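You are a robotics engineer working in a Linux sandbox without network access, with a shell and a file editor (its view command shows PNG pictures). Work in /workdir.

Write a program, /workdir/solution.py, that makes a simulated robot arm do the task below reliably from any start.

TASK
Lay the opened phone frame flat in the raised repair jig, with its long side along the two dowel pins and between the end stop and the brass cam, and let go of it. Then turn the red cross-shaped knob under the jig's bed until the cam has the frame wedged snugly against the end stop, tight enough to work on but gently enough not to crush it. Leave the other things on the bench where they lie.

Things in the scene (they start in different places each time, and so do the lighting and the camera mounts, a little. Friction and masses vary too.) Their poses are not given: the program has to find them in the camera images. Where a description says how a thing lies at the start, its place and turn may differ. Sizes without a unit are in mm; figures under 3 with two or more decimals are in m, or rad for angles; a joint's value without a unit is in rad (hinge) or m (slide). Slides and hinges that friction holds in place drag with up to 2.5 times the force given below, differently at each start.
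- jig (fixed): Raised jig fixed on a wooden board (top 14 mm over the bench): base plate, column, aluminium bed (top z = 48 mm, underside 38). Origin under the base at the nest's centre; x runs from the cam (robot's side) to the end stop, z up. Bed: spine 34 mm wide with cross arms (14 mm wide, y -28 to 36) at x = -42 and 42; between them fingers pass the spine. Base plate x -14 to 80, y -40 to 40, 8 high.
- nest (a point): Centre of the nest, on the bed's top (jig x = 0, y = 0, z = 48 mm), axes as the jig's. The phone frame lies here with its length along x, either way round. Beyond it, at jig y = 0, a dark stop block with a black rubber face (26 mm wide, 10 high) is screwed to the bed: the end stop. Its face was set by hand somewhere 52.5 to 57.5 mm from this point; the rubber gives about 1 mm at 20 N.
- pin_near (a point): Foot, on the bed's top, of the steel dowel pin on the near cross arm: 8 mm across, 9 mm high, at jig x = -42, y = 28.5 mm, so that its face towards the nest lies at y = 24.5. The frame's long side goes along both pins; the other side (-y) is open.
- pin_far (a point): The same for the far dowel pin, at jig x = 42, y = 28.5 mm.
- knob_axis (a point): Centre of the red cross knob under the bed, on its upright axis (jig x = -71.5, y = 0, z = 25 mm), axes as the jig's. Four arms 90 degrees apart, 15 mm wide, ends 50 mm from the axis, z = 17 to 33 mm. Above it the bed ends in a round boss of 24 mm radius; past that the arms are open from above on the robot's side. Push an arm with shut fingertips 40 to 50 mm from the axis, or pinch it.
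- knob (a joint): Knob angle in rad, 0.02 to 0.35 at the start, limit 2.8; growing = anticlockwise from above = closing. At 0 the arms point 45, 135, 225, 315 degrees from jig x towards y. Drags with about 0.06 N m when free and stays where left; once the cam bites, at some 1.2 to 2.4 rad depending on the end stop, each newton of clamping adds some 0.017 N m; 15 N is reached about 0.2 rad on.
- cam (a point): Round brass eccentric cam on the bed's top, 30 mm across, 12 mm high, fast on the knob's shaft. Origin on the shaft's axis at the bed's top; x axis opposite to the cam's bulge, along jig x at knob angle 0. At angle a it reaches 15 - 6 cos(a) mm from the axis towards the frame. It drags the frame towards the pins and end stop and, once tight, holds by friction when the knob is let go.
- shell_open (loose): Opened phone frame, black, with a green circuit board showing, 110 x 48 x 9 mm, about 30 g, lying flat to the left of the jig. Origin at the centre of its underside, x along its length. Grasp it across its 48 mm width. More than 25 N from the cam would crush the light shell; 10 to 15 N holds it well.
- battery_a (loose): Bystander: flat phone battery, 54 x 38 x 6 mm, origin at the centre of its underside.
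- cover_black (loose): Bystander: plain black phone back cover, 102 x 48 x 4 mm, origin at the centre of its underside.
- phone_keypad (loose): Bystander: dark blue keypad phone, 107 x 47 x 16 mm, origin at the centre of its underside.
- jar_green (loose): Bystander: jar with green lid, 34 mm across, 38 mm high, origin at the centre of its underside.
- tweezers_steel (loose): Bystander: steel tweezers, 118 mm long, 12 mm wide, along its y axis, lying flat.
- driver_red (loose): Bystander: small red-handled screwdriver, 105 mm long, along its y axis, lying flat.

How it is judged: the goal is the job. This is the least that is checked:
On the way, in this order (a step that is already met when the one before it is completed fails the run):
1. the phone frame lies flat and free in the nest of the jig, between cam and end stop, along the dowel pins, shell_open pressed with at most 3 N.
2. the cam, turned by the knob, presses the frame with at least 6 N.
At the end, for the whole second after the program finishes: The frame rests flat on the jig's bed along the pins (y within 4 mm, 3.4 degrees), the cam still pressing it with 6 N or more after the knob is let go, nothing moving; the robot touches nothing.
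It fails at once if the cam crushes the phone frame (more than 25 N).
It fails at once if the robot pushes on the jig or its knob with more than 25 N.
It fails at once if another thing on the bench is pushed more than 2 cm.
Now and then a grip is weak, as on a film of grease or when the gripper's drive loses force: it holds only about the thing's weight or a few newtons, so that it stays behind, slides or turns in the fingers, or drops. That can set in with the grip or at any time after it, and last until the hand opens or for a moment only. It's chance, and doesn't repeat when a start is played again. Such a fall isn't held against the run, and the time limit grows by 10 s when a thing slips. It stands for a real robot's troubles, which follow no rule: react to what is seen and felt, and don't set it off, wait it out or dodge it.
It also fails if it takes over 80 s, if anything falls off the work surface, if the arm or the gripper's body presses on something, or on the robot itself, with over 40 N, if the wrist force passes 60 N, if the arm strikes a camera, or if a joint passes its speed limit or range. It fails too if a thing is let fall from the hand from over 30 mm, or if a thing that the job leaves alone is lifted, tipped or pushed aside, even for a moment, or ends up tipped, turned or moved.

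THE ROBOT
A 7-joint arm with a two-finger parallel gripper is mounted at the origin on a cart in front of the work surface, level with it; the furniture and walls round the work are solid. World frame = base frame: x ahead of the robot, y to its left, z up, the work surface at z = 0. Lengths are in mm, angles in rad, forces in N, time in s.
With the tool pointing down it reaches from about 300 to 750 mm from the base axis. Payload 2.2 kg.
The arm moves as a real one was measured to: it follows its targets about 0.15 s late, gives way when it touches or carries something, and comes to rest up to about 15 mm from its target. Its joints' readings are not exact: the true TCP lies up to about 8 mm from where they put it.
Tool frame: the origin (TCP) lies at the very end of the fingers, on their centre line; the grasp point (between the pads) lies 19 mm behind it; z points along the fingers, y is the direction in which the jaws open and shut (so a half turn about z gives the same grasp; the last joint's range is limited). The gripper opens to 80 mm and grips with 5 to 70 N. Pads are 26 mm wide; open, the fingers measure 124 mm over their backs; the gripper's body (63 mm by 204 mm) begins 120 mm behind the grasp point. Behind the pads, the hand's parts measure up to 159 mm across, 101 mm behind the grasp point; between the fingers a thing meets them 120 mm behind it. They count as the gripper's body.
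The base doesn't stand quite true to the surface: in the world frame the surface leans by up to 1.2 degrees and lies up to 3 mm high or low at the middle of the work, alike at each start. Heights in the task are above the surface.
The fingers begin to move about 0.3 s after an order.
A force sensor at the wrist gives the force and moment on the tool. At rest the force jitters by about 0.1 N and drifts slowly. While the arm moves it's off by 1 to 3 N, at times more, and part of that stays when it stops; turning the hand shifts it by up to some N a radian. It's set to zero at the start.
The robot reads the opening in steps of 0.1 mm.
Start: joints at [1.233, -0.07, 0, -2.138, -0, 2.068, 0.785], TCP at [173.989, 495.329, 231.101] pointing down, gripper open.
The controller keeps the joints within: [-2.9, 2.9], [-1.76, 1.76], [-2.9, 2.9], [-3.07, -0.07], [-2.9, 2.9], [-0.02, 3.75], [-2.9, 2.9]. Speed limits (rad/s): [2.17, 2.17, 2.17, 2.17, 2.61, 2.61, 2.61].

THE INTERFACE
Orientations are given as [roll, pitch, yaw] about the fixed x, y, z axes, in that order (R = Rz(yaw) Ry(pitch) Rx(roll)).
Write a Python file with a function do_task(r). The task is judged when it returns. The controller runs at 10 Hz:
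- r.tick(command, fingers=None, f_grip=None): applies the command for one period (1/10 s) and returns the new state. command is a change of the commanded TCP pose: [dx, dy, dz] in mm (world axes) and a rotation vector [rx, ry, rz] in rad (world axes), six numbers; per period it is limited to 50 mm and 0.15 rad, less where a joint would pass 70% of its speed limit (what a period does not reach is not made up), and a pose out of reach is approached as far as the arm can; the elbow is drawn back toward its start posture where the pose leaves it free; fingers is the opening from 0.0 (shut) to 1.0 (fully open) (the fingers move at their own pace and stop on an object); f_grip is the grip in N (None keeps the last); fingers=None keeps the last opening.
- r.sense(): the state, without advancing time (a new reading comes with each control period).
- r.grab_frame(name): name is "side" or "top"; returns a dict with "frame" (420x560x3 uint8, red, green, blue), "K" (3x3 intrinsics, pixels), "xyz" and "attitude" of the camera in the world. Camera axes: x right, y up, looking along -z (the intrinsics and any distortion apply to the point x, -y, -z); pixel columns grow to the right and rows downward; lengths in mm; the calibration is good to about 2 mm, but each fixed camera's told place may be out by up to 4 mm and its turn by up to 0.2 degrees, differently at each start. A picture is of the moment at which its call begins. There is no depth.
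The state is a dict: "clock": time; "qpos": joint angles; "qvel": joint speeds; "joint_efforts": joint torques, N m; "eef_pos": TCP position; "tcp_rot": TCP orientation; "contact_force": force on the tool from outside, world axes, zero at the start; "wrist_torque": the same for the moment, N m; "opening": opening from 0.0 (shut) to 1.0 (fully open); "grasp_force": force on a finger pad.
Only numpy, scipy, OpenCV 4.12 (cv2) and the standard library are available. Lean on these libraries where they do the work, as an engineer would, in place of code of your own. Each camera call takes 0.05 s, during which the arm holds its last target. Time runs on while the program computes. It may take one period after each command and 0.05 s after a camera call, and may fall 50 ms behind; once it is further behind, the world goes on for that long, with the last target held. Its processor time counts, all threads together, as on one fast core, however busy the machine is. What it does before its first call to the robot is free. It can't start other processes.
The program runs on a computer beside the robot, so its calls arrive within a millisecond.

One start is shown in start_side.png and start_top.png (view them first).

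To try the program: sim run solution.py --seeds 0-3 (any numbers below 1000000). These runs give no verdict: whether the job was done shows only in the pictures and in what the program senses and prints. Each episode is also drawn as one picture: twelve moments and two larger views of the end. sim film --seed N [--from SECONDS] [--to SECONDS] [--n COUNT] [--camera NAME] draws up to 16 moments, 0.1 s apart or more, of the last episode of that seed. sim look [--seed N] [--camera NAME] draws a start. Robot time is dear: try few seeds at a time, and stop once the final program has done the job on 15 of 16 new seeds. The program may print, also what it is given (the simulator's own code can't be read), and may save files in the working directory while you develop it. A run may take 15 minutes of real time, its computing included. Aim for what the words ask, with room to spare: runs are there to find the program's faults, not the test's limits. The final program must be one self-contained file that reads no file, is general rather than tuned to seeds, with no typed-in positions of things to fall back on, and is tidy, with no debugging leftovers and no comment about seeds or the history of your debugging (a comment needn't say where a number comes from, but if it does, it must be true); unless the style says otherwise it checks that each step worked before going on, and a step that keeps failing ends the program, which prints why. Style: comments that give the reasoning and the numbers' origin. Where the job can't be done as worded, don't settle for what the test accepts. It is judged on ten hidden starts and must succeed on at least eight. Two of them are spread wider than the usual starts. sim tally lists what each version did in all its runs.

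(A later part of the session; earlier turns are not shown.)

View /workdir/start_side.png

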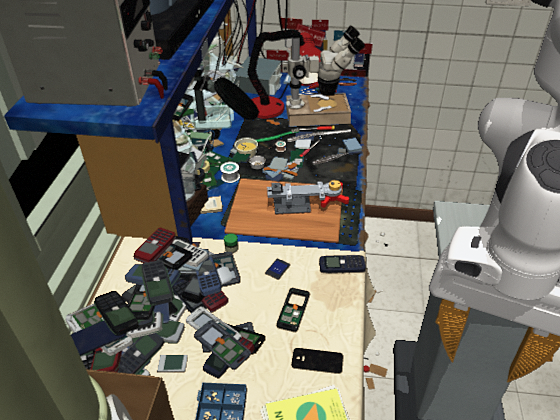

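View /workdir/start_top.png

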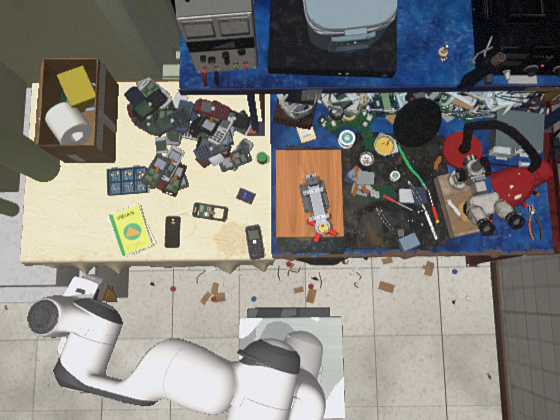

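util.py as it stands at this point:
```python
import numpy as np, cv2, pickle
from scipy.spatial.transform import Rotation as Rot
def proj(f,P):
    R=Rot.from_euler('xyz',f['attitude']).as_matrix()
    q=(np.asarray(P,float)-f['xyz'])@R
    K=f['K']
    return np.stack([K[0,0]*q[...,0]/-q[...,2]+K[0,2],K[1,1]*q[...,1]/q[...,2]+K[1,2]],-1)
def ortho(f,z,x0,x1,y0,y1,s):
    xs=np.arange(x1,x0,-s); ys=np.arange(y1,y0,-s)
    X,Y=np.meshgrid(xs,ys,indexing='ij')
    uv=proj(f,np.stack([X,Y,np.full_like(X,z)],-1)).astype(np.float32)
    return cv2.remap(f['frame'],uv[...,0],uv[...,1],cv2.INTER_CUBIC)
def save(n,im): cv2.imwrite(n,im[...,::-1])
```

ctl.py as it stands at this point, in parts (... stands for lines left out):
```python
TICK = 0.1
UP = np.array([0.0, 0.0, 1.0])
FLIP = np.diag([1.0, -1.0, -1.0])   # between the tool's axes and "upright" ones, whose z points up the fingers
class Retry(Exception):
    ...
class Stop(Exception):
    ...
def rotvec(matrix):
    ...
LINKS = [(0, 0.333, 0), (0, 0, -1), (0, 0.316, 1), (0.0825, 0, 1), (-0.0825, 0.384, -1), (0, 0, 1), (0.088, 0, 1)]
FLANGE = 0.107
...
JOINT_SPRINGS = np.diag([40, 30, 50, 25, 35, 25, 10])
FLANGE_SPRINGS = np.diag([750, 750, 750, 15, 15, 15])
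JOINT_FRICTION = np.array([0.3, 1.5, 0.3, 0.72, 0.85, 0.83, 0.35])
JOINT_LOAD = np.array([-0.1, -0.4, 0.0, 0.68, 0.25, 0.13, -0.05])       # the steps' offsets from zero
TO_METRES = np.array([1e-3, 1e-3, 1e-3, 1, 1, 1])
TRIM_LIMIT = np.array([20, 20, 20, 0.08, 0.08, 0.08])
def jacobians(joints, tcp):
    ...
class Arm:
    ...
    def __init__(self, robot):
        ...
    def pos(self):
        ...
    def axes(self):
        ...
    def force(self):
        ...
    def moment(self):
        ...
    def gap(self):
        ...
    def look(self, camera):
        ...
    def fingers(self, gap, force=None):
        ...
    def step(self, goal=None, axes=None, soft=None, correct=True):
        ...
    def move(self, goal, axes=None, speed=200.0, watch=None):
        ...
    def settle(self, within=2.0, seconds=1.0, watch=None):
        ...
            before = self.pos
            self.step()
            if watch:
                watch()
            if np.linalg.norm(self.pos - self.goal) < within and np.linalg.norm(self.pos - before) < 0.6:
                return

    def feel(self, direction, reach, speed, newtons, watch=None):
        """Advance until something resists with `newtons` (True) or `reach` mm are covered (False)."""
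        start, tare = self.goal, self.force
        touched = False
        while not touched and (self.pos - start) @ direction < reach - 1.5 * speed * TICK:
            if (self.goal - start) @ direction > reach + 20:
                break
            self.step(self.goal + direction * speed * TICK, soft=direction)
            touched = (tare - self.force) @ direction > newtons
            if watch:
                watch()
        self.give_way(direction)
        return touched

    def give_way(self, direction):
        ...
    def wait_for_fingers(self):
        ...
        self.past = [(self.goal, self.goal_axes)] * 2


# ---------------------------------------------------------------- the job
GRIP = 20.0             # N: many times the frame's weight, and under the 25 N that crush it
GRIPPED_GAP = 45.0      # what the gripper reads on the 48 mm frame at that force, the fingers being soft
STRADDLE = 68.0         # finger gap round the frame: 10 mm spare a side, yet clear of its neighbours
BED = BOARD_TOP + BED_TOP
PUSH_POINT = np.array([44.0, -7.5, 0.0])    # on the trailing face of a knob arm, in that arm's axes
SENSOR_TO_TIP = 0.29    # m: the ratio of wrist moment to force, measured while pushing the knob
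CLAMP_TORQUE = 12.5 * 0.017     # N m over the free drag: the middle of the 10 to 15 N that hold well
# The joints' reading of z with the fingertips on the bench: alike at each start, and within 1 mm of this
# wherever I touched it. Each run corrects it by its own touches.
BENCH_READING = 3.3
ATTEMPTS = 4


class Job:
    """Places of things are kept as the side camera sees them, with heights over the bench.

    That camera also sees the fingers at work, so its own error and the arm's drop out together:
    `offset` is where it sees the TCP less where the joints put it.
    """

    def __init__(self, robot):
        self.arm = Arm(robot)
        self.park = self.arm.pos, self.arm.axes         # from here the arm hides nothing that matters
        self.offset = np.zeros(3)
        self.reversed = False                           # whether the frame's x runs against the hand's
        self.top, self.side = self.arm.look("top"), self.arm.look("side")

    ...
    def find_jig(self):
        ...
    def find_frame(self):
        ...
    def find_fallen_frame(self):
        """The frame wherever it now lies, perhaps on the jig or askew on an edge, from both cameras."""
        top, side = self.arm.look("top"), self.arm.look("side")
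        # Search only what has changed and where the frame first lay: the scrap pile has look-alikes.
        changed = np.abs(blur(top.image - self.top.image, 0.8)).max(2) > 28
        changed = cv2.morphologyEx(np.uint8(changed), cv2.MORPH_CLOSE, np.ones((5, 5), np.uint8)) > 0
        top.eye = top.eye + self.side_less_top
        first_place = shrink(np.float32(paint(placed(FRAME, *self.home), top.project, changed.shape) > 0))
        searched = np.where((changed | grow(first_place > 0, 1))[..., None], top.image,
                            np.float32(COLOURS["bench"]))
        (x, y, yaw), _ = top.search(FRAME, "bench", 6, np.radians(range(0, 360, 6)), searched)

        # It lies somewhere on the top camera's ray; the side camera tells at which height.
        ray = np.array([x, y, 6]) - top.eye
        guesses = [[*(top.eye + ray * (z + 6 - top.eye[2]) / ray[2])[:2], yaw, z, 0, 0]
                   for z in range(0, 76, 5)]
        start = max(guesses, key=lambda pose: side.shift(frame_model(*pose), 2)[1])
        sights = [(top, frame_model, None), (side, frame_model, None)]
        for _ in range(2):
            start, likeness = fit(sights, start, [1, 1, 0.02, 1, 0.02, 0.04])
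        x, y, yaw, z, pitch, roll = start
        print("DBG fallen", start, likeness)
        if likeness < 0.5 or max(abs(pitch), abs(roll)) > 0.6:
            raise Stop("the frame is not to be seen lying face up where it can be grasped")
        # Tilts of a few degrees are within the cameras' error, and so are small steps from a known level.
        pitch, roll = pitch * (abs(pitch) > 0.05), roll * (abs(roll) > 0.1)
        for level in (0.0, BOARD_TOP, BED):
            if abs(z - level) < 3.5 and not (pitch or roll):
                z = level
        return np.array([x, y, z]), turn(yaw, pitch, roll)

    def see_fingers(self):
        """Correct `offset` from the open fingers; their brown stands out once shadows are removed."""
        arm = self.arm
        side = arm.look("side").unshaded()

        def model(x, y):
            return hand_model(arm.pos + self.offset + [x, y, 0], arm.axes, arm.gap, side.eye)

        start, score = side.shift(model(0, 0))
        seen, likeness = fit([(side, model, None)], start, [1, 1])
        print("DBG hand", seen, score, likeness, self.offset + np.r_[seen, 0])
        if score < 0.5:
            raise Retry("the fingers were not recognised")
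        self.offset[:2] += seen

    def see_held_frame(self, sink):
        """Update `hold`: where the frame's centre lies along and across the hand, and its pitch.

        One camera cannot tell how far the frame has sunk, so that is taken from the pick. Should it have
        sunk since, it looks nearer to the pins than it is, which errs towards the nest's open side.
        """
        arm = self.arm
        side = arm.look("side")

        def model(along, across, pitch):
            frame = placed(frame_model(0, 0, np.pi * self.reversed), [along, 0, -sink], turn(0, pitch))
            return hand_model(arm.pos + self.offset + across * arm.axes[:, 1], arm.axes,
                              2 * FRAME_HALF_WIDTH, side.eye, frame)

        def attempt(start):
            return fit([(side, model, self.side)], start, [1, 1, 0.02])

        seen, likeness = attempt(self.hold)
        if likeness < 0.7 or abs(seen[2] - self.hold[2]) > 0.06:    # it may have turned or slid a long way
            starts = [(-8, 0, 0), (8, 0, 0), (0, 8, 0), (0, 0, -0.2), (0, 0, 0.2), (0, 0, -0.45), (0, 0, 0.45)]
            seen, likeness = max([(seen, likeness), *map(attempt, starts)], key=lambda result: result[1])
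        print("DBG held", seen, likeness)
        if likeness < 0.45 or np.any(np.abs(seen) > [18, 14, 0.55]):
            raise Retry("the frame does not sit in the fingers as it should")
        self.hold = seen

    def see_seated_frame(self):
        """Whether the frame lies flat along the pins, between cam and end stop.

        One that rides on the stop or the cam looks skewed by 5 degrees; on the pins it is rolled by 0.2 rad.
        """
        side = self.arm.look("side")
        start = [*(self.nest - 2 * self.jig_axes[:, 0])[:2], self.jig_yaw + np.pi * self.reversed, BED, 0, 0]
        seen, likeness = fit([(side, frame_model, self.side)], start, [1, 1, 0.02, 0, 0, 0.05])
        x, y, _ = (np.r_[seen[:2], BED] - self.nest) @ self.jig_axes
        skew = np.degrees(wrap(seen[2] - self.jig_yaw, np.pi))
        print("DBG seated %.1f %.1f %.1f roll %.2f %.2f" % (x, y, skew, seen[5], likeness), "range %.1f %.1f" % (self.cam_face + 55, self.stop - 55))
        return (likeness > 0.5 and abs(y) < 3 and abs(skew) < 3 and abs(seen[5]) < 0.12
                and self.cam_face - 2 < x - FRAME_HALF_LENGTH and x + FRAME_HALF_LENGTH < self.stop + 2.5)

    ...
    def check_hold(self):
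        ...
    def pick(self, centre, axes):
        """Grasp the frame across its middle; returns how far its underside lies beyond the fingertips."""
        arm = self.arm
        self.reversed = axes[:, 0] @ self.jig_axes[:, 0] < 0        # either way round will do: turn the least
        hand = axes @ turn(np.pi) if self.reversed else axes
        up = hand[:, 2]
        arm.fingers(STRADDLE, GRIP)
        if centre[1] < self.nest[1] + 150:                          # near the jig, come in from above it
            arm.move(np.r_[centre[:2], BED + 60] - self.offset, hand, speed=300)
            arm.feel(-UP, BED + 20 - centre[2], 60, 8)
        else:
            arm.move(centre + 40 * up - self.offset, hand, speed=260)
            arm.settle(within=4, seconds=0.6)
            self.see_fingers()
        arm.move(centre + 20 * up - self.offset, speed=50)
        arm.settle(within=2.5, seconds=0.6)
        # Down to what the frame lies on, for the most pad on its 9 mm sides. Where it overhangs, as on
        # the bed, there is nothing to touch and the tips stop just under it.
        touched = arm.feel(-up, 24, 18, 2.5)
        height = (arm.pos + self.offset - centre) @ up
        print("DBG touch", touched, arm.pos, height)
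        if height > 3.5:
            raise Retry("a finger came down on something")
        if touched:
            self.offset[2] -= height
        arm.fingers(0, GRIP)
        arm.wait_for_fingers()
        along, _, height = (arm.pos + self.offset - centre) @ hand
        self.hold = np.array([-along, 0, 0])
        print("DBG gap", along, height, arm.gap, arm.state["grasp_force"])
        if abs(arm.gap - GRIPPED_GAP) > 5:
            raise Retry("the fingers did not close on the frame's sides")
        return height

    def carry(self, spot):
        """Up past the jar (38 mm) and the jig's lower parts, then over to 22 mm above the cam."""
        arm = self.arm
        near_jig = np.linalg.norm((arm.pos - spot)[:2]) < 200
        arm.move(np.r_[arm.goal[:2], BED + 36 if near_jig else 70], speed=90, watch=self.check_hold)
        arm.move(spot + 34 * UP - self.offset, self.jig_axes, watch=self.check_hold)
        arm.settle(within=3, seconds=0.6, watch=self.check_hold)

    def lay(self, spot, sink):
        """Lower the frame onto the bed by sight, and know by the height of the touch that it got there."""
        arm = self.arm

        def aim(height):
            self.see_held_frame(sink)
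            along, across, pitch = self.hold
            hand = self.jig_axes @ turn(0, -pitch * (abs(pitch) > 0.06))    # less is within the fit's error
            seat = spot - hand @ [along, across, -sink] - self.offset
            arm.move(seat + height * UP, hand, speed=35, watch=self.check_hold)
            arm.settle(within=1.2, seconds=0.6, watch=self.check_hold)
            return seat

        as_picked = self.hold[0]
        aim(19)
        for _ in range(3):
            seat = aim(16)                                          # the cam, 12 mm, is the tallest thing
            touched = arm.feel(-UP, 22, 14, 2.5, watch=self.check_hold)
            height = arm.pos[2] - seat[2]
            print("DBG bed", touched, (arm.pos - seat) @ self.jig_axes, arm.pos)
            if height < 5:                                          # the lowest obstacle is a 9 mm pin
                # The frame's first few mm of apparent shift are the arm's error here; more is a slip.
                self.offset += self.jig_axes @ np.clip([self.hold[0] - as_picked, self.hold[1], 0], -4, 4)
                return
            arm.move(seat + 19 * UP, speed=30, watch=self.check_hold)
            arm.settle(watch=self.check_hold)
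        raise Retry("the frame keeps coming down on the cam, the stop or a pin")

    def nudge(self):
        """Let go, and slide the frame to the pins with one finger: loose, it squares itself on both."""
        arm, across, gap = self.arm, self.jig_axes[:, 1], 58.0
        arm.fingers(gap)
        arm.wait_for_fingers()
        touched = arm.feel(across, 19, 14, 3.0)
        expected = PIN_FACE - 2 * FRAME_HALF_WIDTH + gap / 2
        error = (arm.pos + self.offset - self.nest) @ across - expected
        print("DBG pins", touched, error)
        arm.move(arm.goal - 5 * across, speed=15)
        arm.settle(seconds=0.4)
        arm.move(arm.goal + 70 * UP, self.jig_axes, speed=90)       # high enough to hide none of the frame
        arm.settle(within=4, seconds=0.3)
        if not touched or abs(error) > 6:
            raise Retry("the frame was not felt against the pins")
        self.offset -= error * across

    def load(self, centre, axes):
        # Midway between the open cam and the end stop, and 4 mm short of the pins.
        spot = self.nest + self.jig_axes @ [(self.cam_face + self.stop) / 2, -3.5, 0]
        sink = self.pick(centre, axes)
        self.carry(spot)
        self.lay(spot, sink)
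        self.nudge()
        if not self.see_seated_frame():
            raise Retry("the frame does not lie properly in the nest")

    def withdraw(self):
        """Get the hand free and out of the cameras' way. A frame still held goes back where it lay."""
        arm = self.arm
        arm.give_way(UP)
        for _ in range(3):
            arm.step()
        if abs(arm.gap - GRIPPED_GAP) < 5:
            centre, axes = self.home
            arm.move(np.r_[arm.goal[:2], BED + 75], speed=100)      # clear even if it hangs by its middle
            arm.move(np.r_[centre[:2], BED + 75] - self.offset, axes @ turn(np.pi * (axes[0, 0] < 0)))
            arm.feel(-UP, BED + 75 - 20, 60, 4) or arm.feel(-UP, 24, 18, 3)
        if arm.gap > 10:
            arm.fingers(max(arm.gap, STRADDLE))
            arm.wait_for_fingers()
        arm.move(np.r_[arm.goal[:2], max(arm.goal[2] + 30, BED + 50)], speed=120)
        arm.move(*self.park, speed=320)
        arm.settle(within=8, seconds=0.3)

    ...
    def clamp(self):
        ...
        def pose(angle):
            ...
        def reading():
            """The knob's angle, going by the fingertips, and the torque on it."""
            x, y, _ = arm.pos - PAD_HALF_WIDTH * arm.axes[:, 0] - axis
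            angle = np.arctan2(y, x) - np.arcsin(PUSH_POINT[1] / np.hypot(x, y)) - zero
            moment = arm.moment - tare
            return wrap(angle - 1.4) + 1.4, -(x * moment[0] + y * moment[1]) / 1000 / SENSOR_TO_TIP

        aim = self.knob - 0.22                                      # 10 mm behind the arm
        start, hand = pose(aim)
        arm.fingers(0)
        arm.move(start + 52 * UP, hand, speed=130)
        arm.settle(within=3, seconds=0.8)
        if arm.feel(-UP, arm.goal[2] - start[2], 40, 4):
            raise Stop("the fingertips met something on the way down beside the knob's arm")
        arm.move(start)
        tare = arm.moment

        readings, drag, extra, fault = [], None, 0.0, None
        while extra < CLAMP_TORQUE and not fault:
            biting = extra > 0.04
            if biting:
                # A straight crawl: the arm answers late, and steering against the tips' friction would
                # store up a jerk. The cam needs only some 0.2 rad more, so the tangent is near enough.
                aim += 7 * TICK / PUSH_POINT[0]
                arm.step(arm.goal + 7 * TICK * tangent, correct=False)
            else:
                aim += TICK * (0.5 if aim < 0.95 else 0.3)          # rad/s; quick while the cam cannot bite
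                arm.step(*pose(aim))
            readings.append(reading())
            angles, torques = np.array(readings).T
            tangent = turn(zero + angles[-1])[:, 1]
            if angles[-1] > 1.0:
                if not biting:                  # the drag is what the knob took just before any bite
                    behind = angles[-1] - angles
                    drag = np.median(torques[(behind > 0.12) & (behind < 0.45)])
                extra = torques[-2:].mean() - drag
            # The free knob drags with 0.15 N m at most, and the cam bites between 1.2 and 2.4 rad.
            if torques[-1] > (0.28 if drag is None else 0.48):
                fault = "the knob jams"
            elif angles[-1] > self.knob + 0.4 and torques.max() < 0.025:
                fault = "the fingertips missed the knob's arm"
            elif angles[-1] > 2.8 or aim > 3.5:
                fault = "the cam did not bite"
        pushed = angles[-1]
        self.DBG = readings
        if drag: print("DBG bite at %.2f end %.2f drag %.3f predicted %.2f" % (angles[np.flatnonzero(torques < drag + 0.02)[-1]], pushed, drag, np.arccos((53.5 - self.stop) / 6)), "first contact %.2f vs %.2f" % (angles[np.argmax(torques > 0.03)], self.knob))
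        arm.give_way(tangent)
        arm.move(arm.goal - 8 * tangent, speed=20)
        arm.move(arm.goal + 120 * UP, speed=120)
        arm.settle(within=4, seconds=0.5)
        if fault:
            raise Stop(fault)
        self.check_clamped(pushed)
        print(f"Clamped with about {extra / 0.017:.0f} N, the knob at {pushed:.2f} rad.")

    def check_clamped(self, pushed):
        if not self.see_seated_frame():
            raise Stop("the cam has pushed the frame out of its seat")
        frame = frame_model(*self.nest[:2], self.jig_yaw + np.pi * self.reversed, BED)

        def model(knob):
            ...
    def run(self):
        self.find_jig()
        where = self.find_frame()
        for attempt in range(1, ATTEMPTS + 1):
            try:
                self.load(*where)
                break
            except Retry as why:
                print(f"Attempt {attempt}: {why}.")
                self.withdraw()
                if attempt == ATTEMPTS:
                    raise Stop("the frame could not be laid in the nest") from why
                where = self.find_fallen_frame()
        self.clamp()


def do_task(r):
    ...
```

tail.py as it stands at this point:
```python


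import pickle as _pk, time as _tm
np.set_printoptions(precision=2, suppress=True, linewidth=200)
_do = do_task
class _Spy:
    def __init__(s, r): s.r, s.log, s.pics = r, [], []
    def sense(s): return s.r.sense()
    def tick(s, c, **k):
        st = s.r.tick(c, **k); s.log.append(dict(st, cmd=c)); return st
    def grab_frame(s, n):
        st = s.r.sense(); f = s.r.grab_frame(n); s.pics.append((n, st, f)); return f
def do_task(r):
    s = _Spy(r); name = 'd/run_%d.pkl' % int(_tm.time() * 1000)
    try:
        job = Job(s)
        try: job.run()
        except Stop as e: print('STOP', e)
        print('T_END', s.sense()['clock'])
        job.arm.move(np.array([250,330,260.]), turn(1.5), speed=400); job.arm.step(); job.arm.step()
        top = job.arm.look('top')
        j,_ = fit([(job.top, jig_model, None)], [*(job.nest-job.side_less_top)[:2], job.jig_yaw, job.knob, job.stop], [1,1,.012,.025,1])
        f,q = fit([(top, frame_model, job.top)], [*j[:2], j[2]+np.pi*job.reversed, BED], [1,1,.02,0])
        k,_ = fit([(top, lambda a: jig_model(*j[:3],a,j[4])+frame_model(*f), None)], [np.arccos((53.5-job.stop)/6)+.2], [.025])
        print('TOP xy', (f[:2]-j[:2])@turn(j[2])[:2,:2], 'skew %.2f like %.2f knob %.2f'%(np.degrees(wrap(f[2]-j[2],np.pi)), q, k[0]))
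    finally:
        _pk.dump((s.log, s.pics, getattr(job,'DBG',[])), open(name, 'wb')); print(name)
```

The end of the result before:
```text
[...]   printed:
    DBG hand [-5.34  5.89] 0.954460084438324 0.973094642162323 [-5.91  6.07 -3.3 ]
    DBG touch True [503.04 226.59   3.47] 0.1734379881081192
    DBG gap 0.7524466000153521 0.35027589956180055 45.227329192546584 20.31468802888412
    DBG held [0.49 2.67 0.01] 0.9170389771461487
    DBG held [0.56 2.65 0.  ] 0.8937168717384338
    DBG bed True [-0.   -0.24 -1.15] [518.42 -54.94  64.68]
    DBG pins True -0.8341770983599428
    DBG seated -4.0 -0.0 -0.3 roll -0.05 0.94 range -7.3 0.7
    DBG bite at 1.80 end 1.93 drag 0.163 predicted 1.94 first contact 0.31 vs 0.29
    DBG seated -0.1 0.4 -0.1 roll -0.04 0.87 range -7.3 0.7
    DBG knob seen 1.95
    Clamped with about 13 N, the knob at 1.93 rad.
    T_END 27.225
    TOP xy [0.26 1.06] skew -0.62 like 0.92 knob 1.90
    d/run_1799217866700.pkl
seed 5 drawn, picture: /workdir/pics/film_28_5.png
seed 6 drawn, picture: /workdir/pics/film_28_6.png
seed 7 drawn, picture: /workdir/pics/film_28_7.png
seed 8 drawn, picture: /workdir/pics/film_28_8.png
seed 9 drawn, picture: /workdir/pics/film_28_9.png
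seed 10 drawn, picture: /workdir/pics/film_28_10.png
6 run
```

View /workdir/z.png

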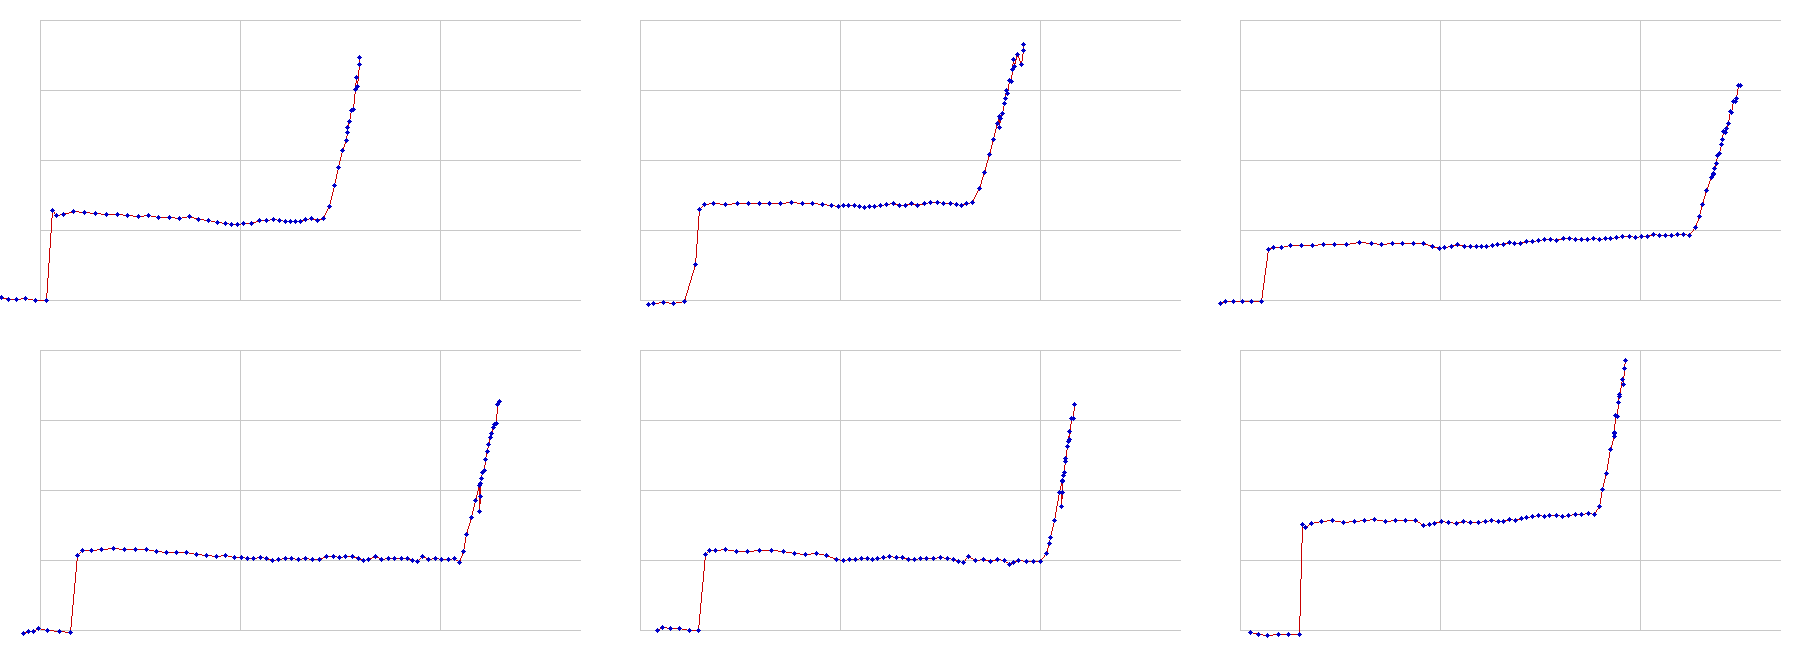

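```bash
cd /workdir; python3 - <<'E'
def rep(s,a,b):
    assert s.count(a)==1,(s.count(a),a); return s.replace(a,b)
def between(s,a,b,new):
    i=s.index(a); j=s.index(b,i); return s[:i]+new+s[j:]
s=open('ctl.py').read()
s=rep(s,"CLAMP_TORQUE = 12.5 * 0.017     # N m over the free drag: the middle of the 10 to 15 N that hold well\n",
'''CLAMP_FORCE = 12.5      # N: the middle of the 10 to 15 N that hold well
TORQUE_PER_NEWTON = 0.017
# N per mm of the cam's advance: 15 N come 0.2 rad after the bite, which at mid-range is 1.1 mm.
CLAMP_STIFFNESS = 13.5
''')
s=rep(s,'''    def feel(self''','''    def guard(self, newtons):
        """A `watch` for moves without a turn that gives up on meeting something."""
        tare = self.force

        def watch():
            if np.linalg.norm(self.force - tare) > newtons:
                raise Retry("the hand met something on its way")
        return watch

    def feel(self''')
s=rep(s,"        self.reversed = False ","        self.fingers_seen = False\n        self.reversed = False ")
s=rep(s,"        self.offset[:2] += seen\n","        self.offset[:2] += seen\n        self.fingers_seen = True\n")
s=between(s,"        if centre[1] < self.nest[1] + 150","        arm.settle(within=2.5",'''        hover = centre + 40 * up - self.offset
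        if centre[1] < self.nest[1] + 130:                          # near the jig, come down from above it
            arm.move(np.r_[hover[:2], BED + 50], hand, speed=260)
            arm.settle(within=4, seconds=0.6)
            arm.move(hover, speed=40, watch=arm.guard(6))
        else:
            arm.move(hover, hand, speed=260)
        arm.settle(within=4, seconds=0.6)
        if not self.fingers_seen:
            self.see_fingers()
        arm.move(centre + 20 * up - self.offset, speed=40, watch=arm.guard(6))
''')
s=rep(s,'''            raise Retry("the fingers did not close''','''            arm.fingers(FULL_OPENING)
            raise Retry("the fingers did not close''')
s=rep(s,"(abs(pitch) > 0.06))    #","(abs(pitch) > 0.07))    #")
s=rep(s,"def aim(height):","def aim(height, x=0.0, y=0.0):")
s=rep(s,"seat = spot - hand @","seat = spot + self.jig_axes @ [x, y, 0] - hand @")
s=rep(s,'''        for _ in range(3):
            seat = aim(16)                                          # the cam, 12 mm, is the tallest thing
''','''        for shift in ((0, 0), (-1.5, -2), (1.5, -2)):               # if it catches: off the stop, off the cam
            seat = aim(16, *shift)                                  # the cam, 12 mm, is the tallest thing
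''')
s=rep(s,"self.stop + 2.5)","self.stop + 4)")
s=between(s,"        arm.give_way(UP)\n        for _","        arm.move(np.r_[arm.goal[:2], max(",'''        arm.give_way(UP)
        arm.wait_for_fingers()
        if 3 < arm.gap < RELEASE_GAP - 3:
            centre, axes = self.home
            height = BED + 75                                       # clears the cam even if it hangs on end
            arm.move(np.r_[arm.goal[:2], height], speed=100)
            arm.move(np.r_[centre[:2], height] - self.offset, axes @ turn(np.pi * (axes[0, 0] < 0)))
            arm.settle(within=4, seconds=0.6)
            if not arm.feel(-UP, height - 20, 50, 4):
                arm.feel(-UP, 24, 18, 3)
            arm.fingers(STRADDLE)
            arm.wait_for_fingers()
''')
s=rep(s,'''        arm, across, gap = self.arm, self.jig_axes[:, 1], 58.0
        arm.fingers(gap)''','''        arm, across = self.arm, self.jig_axes[:, 1]
        arm.fingers(RELEASE_GAP)''')
s=rep(s,"+ gap / 2\n        error","+ RELEASE_GAP / 2\n        error")
s=rep(s,"BED = BOARD_TOP + BED_TOP\n","RELEASE_GAP = 58.0      # frees the frame, and keeps the nudge that follows short\nBED = BOARD_TOP + BED_TOP\n")
s=between(s,"        readings, drag, extra, fault","        pushed = angles[-1]",'''        readings, drag, bite, newtons, fault = [], None, None, 0.0, None
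        while newtons < CLAMP_FORCE and not fault:
            if bite is None:
                aim += TICK * (0.5 if aim < 0.95 else 0.3)          # rad/s; quick while the cam cannot bite
                arm.step(*pose(aim))
            else:
                # A straight crawl at 7 mm/s: the arm answers late, and steering against the tips' friction
                # would store up a jerk. For the 0.2 rad still to go the tangent is near enough.
                aim += 7 * TICK / PUSH_POINT[0]
                arm.step(arm.goal + 7 * TICK * tangent, correct=False)
            readings.append(reading())
            angles, torques = np.array(readings).T
            angle = angles[-1]
            tangent = turn(zero + angle)[:, 1]
            if angle > 1.0:
                if bite is None:                # the drag is what the knob took a little earlier
                    drag = np.median(torques[(angles < angle - 0.12) & (angles > angle - 0.45)])
                extra = torques[-2:].mean() - drag
                if bite is None and extra > 0.04:                   # well over the 0.01 N m of noise
                    bite = angles[-2:].mean() - extra / TORQUE_PER_NEWTON * 0.2 / 15
                elif extra < 0.02:              # a passing snag, not the bite
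                    bite = None
                newtons = 0.0 if bite is None else clamp_force(extra, bite, angle)
            # The free knob drags with 0.15 N m at most, and the cam bites between 1.2 and 2.4 rad.
            if torques[-1] > (0.28 if drag is None else 0.5):
                fault = "the knob jams"
            elif angle > self.knob + 0.4 and torques.max() < 0.025:
                fault = "the fingertips missed the knob's arm"
            elif angle > 2.8 or aim > 3.5:
                fault = "the cam did not bite"
''')
s=rep(s,"        pushed = angles[-1]\n","        pushed = angle\n        if bite: print('DBG Nt %.1f bite %.2f' % (extra / .017, bite))\n")
s=rep(s,"{extra / 0.017:.0f}","{newtons:.0f}")
s=rep(s,"class Job:",'''def clamp_force(extra_torque, bite, angle):
    """The cam's force on the frame, from the torque over the free drag and from the turn since the bite.

    The first misleads as the cam's friction varies, the second as the fingertips give and roll, so the
    two are averaged. The turn may move the result by a quarter at most.
    """
    by_torque = extra_torque / TORQUE_PER_NEWTON
    by_turn = CLAMP_STIFFNESS * 6 * (np.cos(bite) - np.cos(angle))
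    return float(np.clip((by_torque + by_turn) / 2, 0.8 * by_torque, 1.25 * by_torque))


class Job:''')
open('ctl.py','w').write(s)
t=open('tail.py').read()
t+='''

_tick0 = _Spy.tick
def _tick(s, c, **k):
    st = s.r.sense(); g = st['opening'] * 80
    if not hasattr(s, 'n'): s.n = -1
    if s.n < 0 and 40 < g < 50 and st['grasp_force'] > 3 and TRIG(st['eef_pos'], s.job): s.n = 0; print('forced drop at', st['eef_pos'])
    if 0 <= s.n < 2: s.n += 1; k = dict(k, fingers=0.8)
    return _tick0(s, c, **k)
_Spy.tick = _tick
'''
t=t.replace("job = Job(s)","job = s.job = Job(s)")
open('tail_drop.py','w').write(t)
E
mk(){ cat vis.py ctl.py tail_drop.py > drop$1.py; echo "TRIG = lambda p, j: $2" >> drop$1.py; }
mk 1 "p[1] < 190"; mk 2 "p[1] < j.nest[1] + 130"; mk 3 "p[1] < j.nest[1]+40"; mk 4 "p[1] < j.nest[1]+15 and p[2] < 92"
for i in 1 2 3 4; do sim run drop$i.py --seeds $((10+i)) | grep -v 'DBG jig\|DBG frame' ; done
```

```text
seed 11: ran (45.89 s, 1.89 s of it while the program computed)
  peaks (forces smoothed over 0.04 s; joint_speed as a share of its limit): {'wrist_N': 5.92, 'joint_speed': 0.59}
  printed:
    DBG hand [-4.3   0.04] 0.8837408423423767 0.9059572219848633 [ 2.05 -1.43 -3.3 ]
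    DBG touch True [476.36 324.62   5.07] 1.7729113331426936
    DBG gap -1.0799605555824332 0.060308576158348615 45.227329192546584 20.181578355275242
    forced drop at [506.51 172.05  83.82]
    Attempt 1: the frame slipped out of the fingers.
    DBG fallen [534.54  50.47   2.93   8.34   0.08   0.3 ] 0.922335684299469
    DBG touch True [533.52  56.56  19.08] 6.8053389773977235
    Attempt 2: a finger came down on something.
    DBG fallen [534.54  50.48   2.93   8.36   0.08   0.31] 0.9220085740089417
    DBG touch True [533.62  56.4   17.73] 5.470927533888551
    Attempt 3: a finger came down on something.
    DBG fallen [534.5   50.49   2.93   8.39   0.08   0.3 ] 0.9211426973342896
    DBG touch True [533.36  56.45  18.98] 6.632385246400586
    Attempt 4: a finger came down on something.
    STOP the frame could not be laid in the nest
    T_END 43.7333
    TOP xy [-3.31  5.86] skew 1.90 like 0.74 knob 1.63
    d/run_1799218098174.pkl
seed 11 drawn, picture: /workdir/pics/film_29_11.png
1 run
seed 12: ran (50.69 s, 1.89 s of it while the program computed)
  peaks (forces smoothed over 0.04 s; joint_speed as a share of its limit): {'wrist_N': 4.83, 'joint_speed': 0.61}
  printed:
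    DBG hand [-3.04  2.45] 0.8604913353919983 0.9326964020729065 [-3.72  0.66 -3.3 ]
    DBG touch True [484.04 226.52   3.81] 0.508134964922879
    DBG gap 1.6288012489131454 0.2693691793753188 45.227329192546584 20.13275865479453
    forced drop at [533.56  59.19  89.52]
    Attempt 1: the frame slipped out of the fingers.
    DBG fallen [560.74  26.99   3.05  54.83   0.1   -0.12] 0.6087889075279236
    DBG touch False [564.81  27.06  55.48] -3.246427026452359
    DBG gap 1.1044971089352371 -3.2632108715723733 0.48894409937888195 0.0
    Attempt 2: the fingers did not close on the frame's sides.
    DBG fallen [560.65  26.98   3.05  54.9    0.09  -0.11] 0.6085985898971558
    DBG touch False [564.65  27.24  55.56] -3.2408951622759283
    DBG gap 1.412648324894992 -3.08278158212937 0.48894409937888195 0.0
    Attempt 3: the fingers did not close on the frame's sides.
    DBG fallen [560.8   27.05   3.05  54.76   0.1   -0.13] 0.6096124649047852
    DBG touch False [564.87  27.32  55.46] -3.218278599821893
    DBG gap 1.3652422062485985 -3.0963512695156465 0.48894409937888195 0.0
    Attempt 4: the fingers did not close on the frame's sides.
    STOP the frame could not be laid in the nest
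    T_END 48.5417
    TOP xy [-2.57  2.  ] skew -2.63 like 0.74 knob 1.63
    d/run_1799218255968.pkl
seed 12 drawn, picture: /workdir/pics/film_30_12.png
1 run
seed 13: ran (42.09 s, 0.94 s of it while the program computed)
  peaks (forces smoothed over 0.04 s; joint_speed as a share of its limit): {'wrist_N': 7.65, 'joint_speed': 0.68}
  printed:
    DBG hand [-4.81  2.49] 0.7754548192024231 0.9059168100357056 [-7.89  0.22 -3.3 ]
    DBG touch True [538.92 283.23   4.66] 1.3559120718283502
    DBG gap 1.4453630775221749 0.26478065865482486 45.227329192546584 20.520538388882414
    forced drop at [494.26 -53.15  98.63]
    Attempt 1: the frame slipped out of the fingers.
    DBG fallen [479.97 -99.     6.22  60.21  -0.03   0.09] 0.8989189267158508
    DBG touch False [487.76 -99.42  63.47] -3.187601695564595
    DBG gap 0.3180970169826286 -3.7665629662347015 45.227329192546584 19.939805567264557
    DBG held [-0.96  2.08 -0.  ] 0.853846549987793
    DBG held [-1.38  2.27 -0.01] 0.8964457511901855
    DBG bed True [-0.11 -0.02 -0.12] [488.22 -98.16  62.77]
    DBG pins True 1.386306402070562
    DBG seated -5.5 1.3 -2.0 roll 0.09 0.84 range -7.5 -2.0
    DBG Nt 13.8 bite 1.39
    DBG bite at 1.39 end 1.54 drag 0.088 predicted 1.49 first contact 0.07 vs 0.00
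    DBG seated -2.0 1.6 -2.4 roll 0.04 0.88 range -7.5 -2.0
    DBG knob seen 1.55
    Clamped with about 13 N, the knob at 1.54 rad.
    T_END 39.2583
    TOP xy [-2.1   0.81] skew -0.09 like 0.95 knob 1.56
    d/run_1799218413254.pkl
seed 13 drawn, picture: /workdir/pics/film_31_13.png
1 run
seed 14: ran (44.59 s, 0.94 s of it while the program computed)
  peaks (forces smoothed over 0.04 s; joint_speed as a share of its limit): {'wrist_N': 8.04, 'joint_speed': 0.7}
  printed:
    DBG hand [-4.71  4.05] 0.9004948139190674 0.9429249167442322 [-2.33  0.3  -3.3 ]
    DBG touch True [419.54 338.35   4.61] 1.3129193594220654
    DBG gap 0.17144967273615097 0.28329454170356705 45.227329192546584 20.051637274991947
    DBG held [4.06 1.82 0.01] 0.9031087160110474
    forced drop at [540.03 -28.94  89.22]
    DBG held [ 5.88 22.98 -0.01] 0.7956995368003845
    Attempt 1: the frame does not sit in the fingers as it should.
    DBG fallen [541.97 -24.76   3.31  62.15   0.    -0.04] 0.8713377118110657
    DBG touch False [544.25 -24.64  63.51] -3.0981833880223344
    DBG gap -0.022420466654378635 -3.7476376099668793 44.371677018633534 19.970129057765007
    DBG held [-0.76  1.95  0.01] 0.8833420276641846
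    DBG held [-0.33  2.57 -0.  ] 0.8781507015228271
    DBG bed True [-0.2  -0.24 -0.27] [544.05 -29.47  62.59]
    DBG pins True 0.7233417910786608
    DBG seated -4.3 0.2 -0.9 roll -0.04 0.87 range -7.3 1.1
    DBG Nt 13.3 bite 1.87
    DBG bite at 1.89 end 2.03 drag 0.108 predicted 2.01 first contact 0.29 vs 0.25
    DBG seated 1.1 -0.3 0.2 roll -0.08 0.85 range -7.3 1.1
    DBG knob seen 2.06
    Clamped with about 13 N, the knob at 2.03 rad.
    T_END 41.3333
    TOP xy [1.41 1.2 ] skew -0.13 like 0.92 knob 2.03
    d/run_1799218566803.pkl
seed 14 drawn, picture: /workdir/pics/film_32_14.png
1 run
```

```bash
cd /workdir; cat > pv2.py <<'E'
import sys,pickle
from util import *
rows=[]
for fn in sys.argv[1:]:
    log,pics=pickle.load(open(fn,'rb'))[:2]; row=[]
    k=[i for i,p in enumerate(pics) if p[0]=='top'][1]
    for n,s,f in pics[k:k+2]:
        u,v=proj(f,[530,0,30]); w=(90,80) if n=='top' else (120,80)
        row.append(cv2.resize(cv2.getRectSubPix(f['frame'],w,(int(u)+.5,int(v)+.5)),None,fx=7,fy=7,interpolation=cv2.INTER_CUBIC))
    rows.append(np.hstack(row))
save('z.png',np.vstack(rows))
E
python3 pv2.py d/run_1799218098174.pkl d/run_1799218255968.pkl
```

View /workdir/z.png

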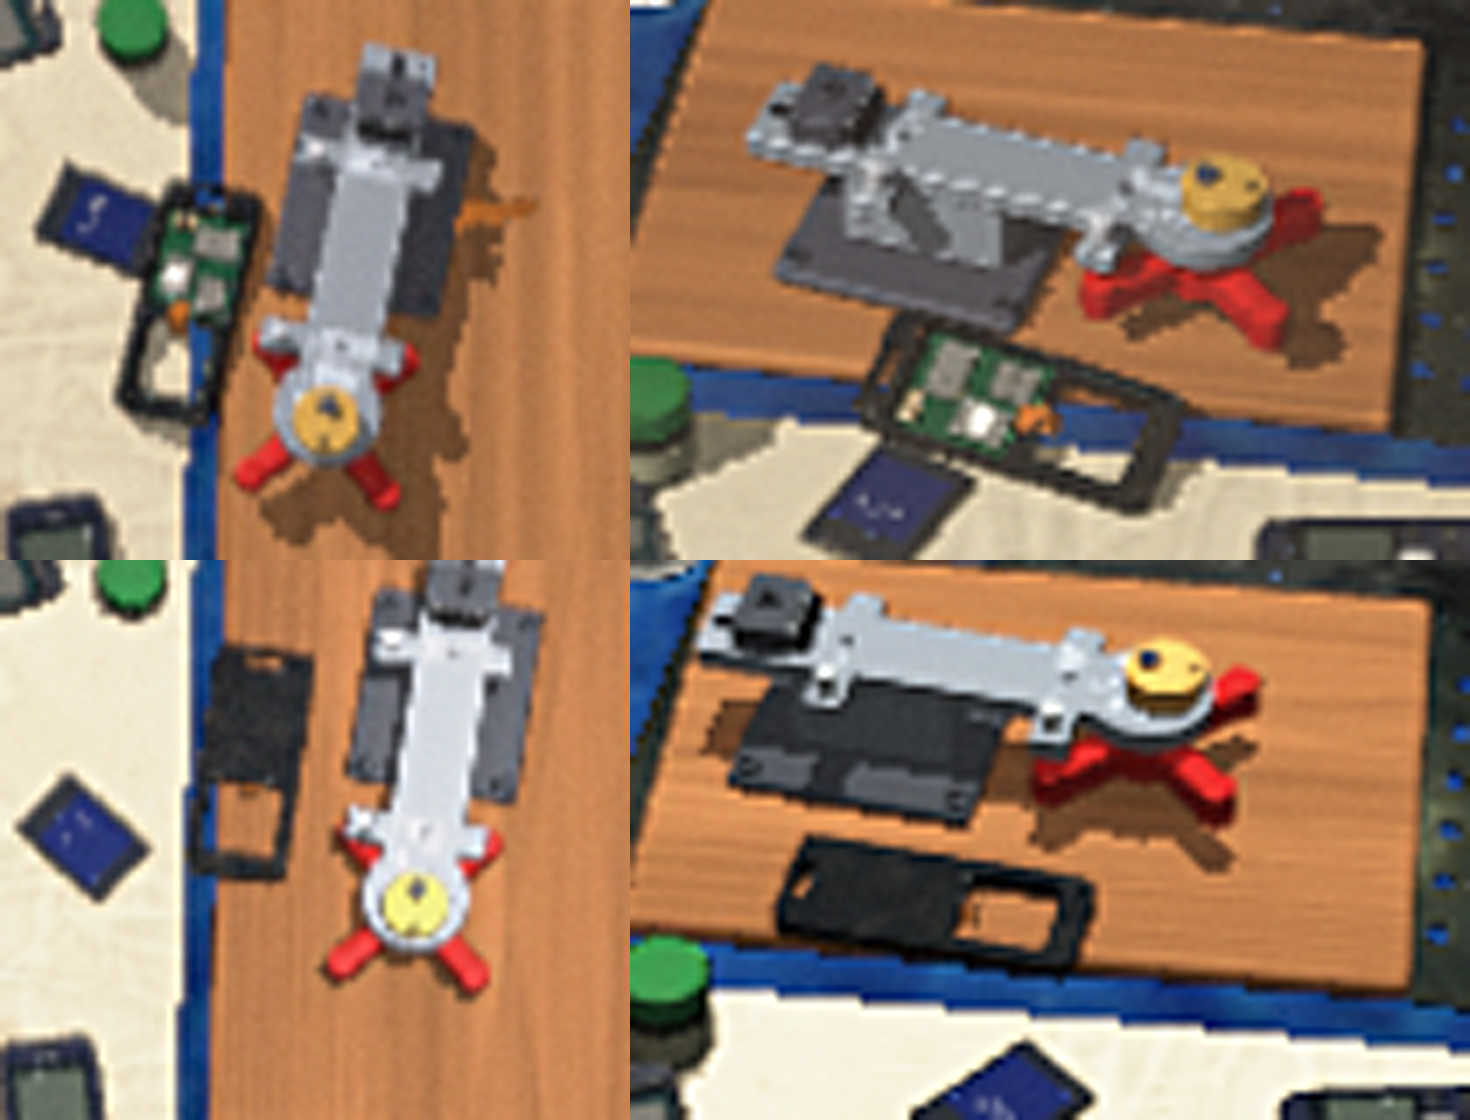

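```bash
cd /workdir; cat > sl.py <<'E'
import pickle,sys,numpy as np
for fn in sys.argv[1:]:
    log=pickle.load(open(fn,'rb'))[0]; out=[];last=None;t0=None
    for l in log:
        g,f=l['opening']*80,l['grasp_force']
        k='hold' if 42<g<48 and f>17 else 'weak' if 42<g<49 and f>.05 else 'shut' if g<3 else 'open' if g>55 else None
        if k and k!=last: out.append('%s@%.1f(y%.0f z%.0f f%.1f)'%(k,l['clock'],l['eef_pos'][1],l['eef_pos'][2],f)); last=k
    print(fn[-10:-4],*out[1:])
E
python3 sl.py $(ls d/run_* | head -14 | tail -13)
```

```text
880370 hold@5.8(y235 z5 f20.0) open@13.4(y-66 z65 f0.0) shut@15.7(y-7 z89 f0.0)
076529 hold@5.9(y251 z4 f20.0) open@13.6(y-95 z78 f0.0)
076618 hold@7.3(y158 z4 f20.0) open@14.3(y-61 z66 f0.0) shut@18.6(y-14 z89 f0.0)
076691 hold@6.4(y146 z3 f20.0) open@13.1(y-125 z65 f0.0) shut@17.4(y-89 z88 f0.0)
076741 hold@5.9(y235 z7 f20.0) open@12.5(y-43 z81 f0.0) shut@17.1(y19 z94 f0.0)
528879 hold@5.9(y236 z4 f20.2) weak@6.3(y236 z8 f6.0) open@12.9(y-51 z60 f0.0) shut@17.1(y13 z92 f0.0)
529077 hold@5.7(y249 z4 f20.2) open@12.9(y-106 z64 f0.0) shut@17.0(y-44 z92 f0.0)
730083 hold@6.7(y277 z5 f20.3) open@13.9(y-76 z65 f0.0) shut@17.9(y-21 z93 f0.0)
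730092 hold@6.9(y237 z5 f20.0) weak@7.1(y237 z5 f2.9) shut@7.6(y238 z33 f0.0) open@13.1(y451 z198 f0.0) hold@18.6(y242 z4 f20.3) weak@18.8(y242 z4 f6.1) open@25.7(y-55 z59 f0.0) shut@29.6(y0 z92 f0.0)
730100 hold@5.9(y189 z3 f20.1) weak@6.1(y189 z3 f2.3) shut@6.7(y188 z23 f0.0) open@10.8(y387 z163 f0.0) hold@15.4(y192 z3 f20.2) open@22.1(y-84 z64 f0.0) shut@26.1(y-28 z91 f0.0)
730209 hold@6.7(y276 z4 f20.1) open@14.4(y-80 z65 f0.0) shut@18.4(y-40 z92 f0.0)
836386 hold@6.0(y253 z5 f20.2) open@12.7(y-30 z66 f0.0) shut@17.1(y6 z94 f0.0)
866700 hold@5.9(y229 z4 f20.3) open@12.6(y-55 z65 f0.0) shut@16.5(y3 z92 f0.0)
```

```bash
cd /workdir; python3 - <<'E'
def rep(s,a,b):
    assert s.count(a)==1,(s.count(a),a); return s.replace(a,b)
def between(s,a,b,new):
    i=s.index(a); j=s.index(b,i); return s[:i]+new+s[j:]
s=open('ctl.py').read()
s=between(s,"        arm.move(centre + 20 * up - self.offset, speed=40","        arm.fingers(0, GRIP)",'''        # Down to what the frame lies on, for the most pad on its 9 mm sides. Where it overhangs, as on
        # the bed, there is nothing to touch and the tips stop just under it. If a finger is blocked, try
        # off centre: up to 22 mm the fingers still pass between the bed's cross arms.
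        flat = up[2] > 0.99
        for along in (0, 15, -15):
            arm.move(centre + along * hand[:, 0] + 20 * up - self.offset, speed=40, watch=arm.guard(12))
            arm.settle(within=2.5, seconds=0.6)
            touched = arm.feel(-up, 24, 18, 2.5)
            height = (arm.pos + self.offset - centre) @ up
            print("DBG touch", touched, arm.pos, height)
            if height < (3.5 if flat else 5.5):                     # under a leaning frame the ground is nearer
                break
            arm.move(arm.goal + (20 - height) * up, speed=40)
        else:
            raise Retry("a finger keeps coming down on something")
        if touched and flat:
            self.offset[2] -= height
        self.picked_at = arm.pos
''')
s=rep(s,"watch=arm.guard(12))","watch=arm.guard(6))")
s=rep(s,"np.abs(seen) > [18, 14, 0.55]","np.abs(seen) > [21, 14, 0.55]")
s=rep(s,"if likeness < 0.5 or max(abs(pitch)","if likeness < 0.7 or max(abs(pitch)")
s=between(s,"    def carry(self","    def lay(",'''    def carry(self, spot, last_try):
        """Up past the jar (38 mm) and the jig's lower parts, then over to 22 mm above the cam."""
        arm = self.arm

        def check_grip():
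            self.check_hold()
            if arm.state["grasp_force"] < GRIP / 2 and not last_try:    # better a new grip than a fall on the way
                raise Retry("the grip feels weak")

        near_jig = np.linalg.norm((arm.pos - spot)[:2]) < 200
        arm.move(np.r_[arm.goal[:2], BED + 36 if near_jig else 70], speed=70, watch=check_grip)
        arm.move(spot + 34 * UP - self.offset, self.jig_axes, watch=self.check_hold)
        arm.settle(within=3, seconds=0.6, watch=self.check_hold)

''')
s=rep(s,"def load(self, centre, axes):","def load(self, centre, axes, last_try):")
s=rep(s,"self.carry(spot)","self.carry(spot, last_try)")
s=rep(s,"self.load(*where)","self.load(*where, last_try=attempt == ATTEMPTS)")
s=between(s,"            centre, axes = self.home\n","            arm.fingers(STRADDLE)\n            arm.wait",'''            floor = self.picked_at[2]
            if np.linalg.norm((arm.pos - self.picked_at)[:2]) > 15:
                centre, axes = self.home
                floor, height = -self.offset[2], BED + 75           # clears the cam even if it hangs on end
                arm.move(np.r_[arm.goal[:2], height], speed=100)
                arm.move(np.r_[centre[:2], height] - self.offset, axes @ turn(np.pi * (axes[0, 0] < 0)))
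                arm.settle(within=4, seconds=0.6)
            if not arm.feel(-UP, arm.pos[2] - floor - 15, 50, 4):
                arm.feel(-UP, arm.pos[2] - floor + 1, 18, 3)
''')
s=rep(s,"        self.fingers_seen = False\n","        self.fingers_seen = False\n        self.picked_at = self.arm.pos\n")
open('ctl.py','w').write(s)
E
mk(){ cat vis.py ctl.py tail_drop.py > drop$1.py; echo "TRIG = lambda p, j: $2" >> drop$1.py; }
mk 1 "p[1] < 190"; mk 2 "False"
cat >> drop2.py <<'E'
_sh = Job.see_held_frame
def _once(self, sink):
    if not hasattr(self, 'once'):
        self.once = 1; raise Retry('forced set-back')
    _sh(self, sink)
Job.see_held_frame = _once
E
sim run drop1.py --seeds 11| grep -v 'DBG jig\|DBG frame' ;  sim run drop2.py --seeds 15| grep -v 'DBG jig\|DBG frame'
```

```text
seed 11: ran (44.78 s, 0.93 s of it while the program computed)
  peaks (forces smoothed over 0.04 s; joint_speed as a share of its limit): {'wrist_N': 7.91, 'joint_speed': 0.71}
  printed:
    DBG hand [-4.28 -0.18] 0.8815245032310486 0.9094906449317932 [ 2.07 -1.65 -3.3 ]
    DBG touch True [476.34 324.85   5.07] 1.773724276237389
    DBG gap -1.006268729225799 0.05640564297548423 45.3495652173913 20.17968631277654
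    forced drop at [506.37 172.25  84.11]
    Attempt 1: the frame slipped out of the fingers.
    DBG fallen [535.18  47.53   2.97   9.14   0.07   0.35] 0.8885040879249573
    DBG touch True [533.99  54.24  21.43] 8.511152568681194
    DBG touch True [547.75  48.21  19.25] 4.272611882074088
    DBG gap 15.154567467546126 4.25902563351311 44.860621118012425 19.92468573153019
    DBG held [-13.24  -0.03  -0.02] 0.8661973476409912
    DBG held [-13.2    0.37  -0.02] 0.8450945615768433
    DBG bed True [-0.04  0.28 -1.66] [553.15 -28.19  69.68]
    DBG pins True -0.6377854393296962
    DBG seated -6.9 1.1 1.5 roll -0.02 0.86 range -7.5 -2.5
    DBG Nt 12.7 bite 1.51
    DBG bite at 1.51 end 1.67 drag 0.122 predicted 1.40 first contact 0.08 vs 0.06
    DBG seated -2.6 1.1 0.8 roll -0.02 0.83 range -7.5 -2.5
    DBG knob seen 1.64
    Clamped with about 13 N, the knob at 1.67 rad.
    T_END 42.1417
    TOP xy [-1.93 -0.39] skew 0.77 like 0.94 knob 1.65
    d/run_1799218785426.pkl
seed 11 drawn, picture: /workdir/pics/film_33_11.png
1 run
seed 15: ran (54.83 s, 1.08 s of it while the program computed)
  peaks (forces smoothed over 0.04 s; joint_speed as a share of its limit): {'wrist_N': 8.59, 'joint_speed': 0.7}
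  printed:
    DBG hand [-7.08  3.73] 0.8794012665748596 0.9031499624252319 [-7.96  1.8  -3.3 ]
    DBG touch True [441.81 357.66   5.5 ] 2.2034724835638757
    DBG gap -1.3875292513527901 0.12682109085326143 45.227329192546584 20.145853880094364
    Attempt 1: forced set-back.
    DBG fallen [436.69 361.35   5.47   1.45  -0.     0.04] 0.9664072394371033
    DBG touch True [444.35 359.99   5.49] -0.008964108826212678
    DBG gap 0.8363523261042776 0.3292564160235631 45.227329192546584 20.0438792688415
    DBG held [3.03 1.86 0.01] 0.8693879842758179
    DBG held [ 2.28  2.69 -0.01] 0.8851709961891174
    DBG bed True [-0.05 -0.18  1.19] [ 536.03 -111.1    69.02]
    DBG pins True -2.362956228318774
    DBG seated -2.5 1.1 -2.2 roll 0.08 0.87 range -7.5 0.9
    DBG Nt 14.4 bite 1.92
    DBG bite at 1.92 end 2.08 drag 0.113 predicted 1.98 first contact 0.11 vs 0.13
    DBG seated 0.2 1.1 -2.0 roll 0.05 0.86 range -7.5 0.9
    DBG knob seen 1.99
    Clamped with about 13 N, the knob at 2.08 rad.
    T_END 51.8667
    TOP xy [0.47 0.84] skew -0.03 like 0.94 knob 1.98
    d/run_1799218933097.pkl
seed 15 drawn, picture: /workdir/pics/film_34_15.png
1 run
```

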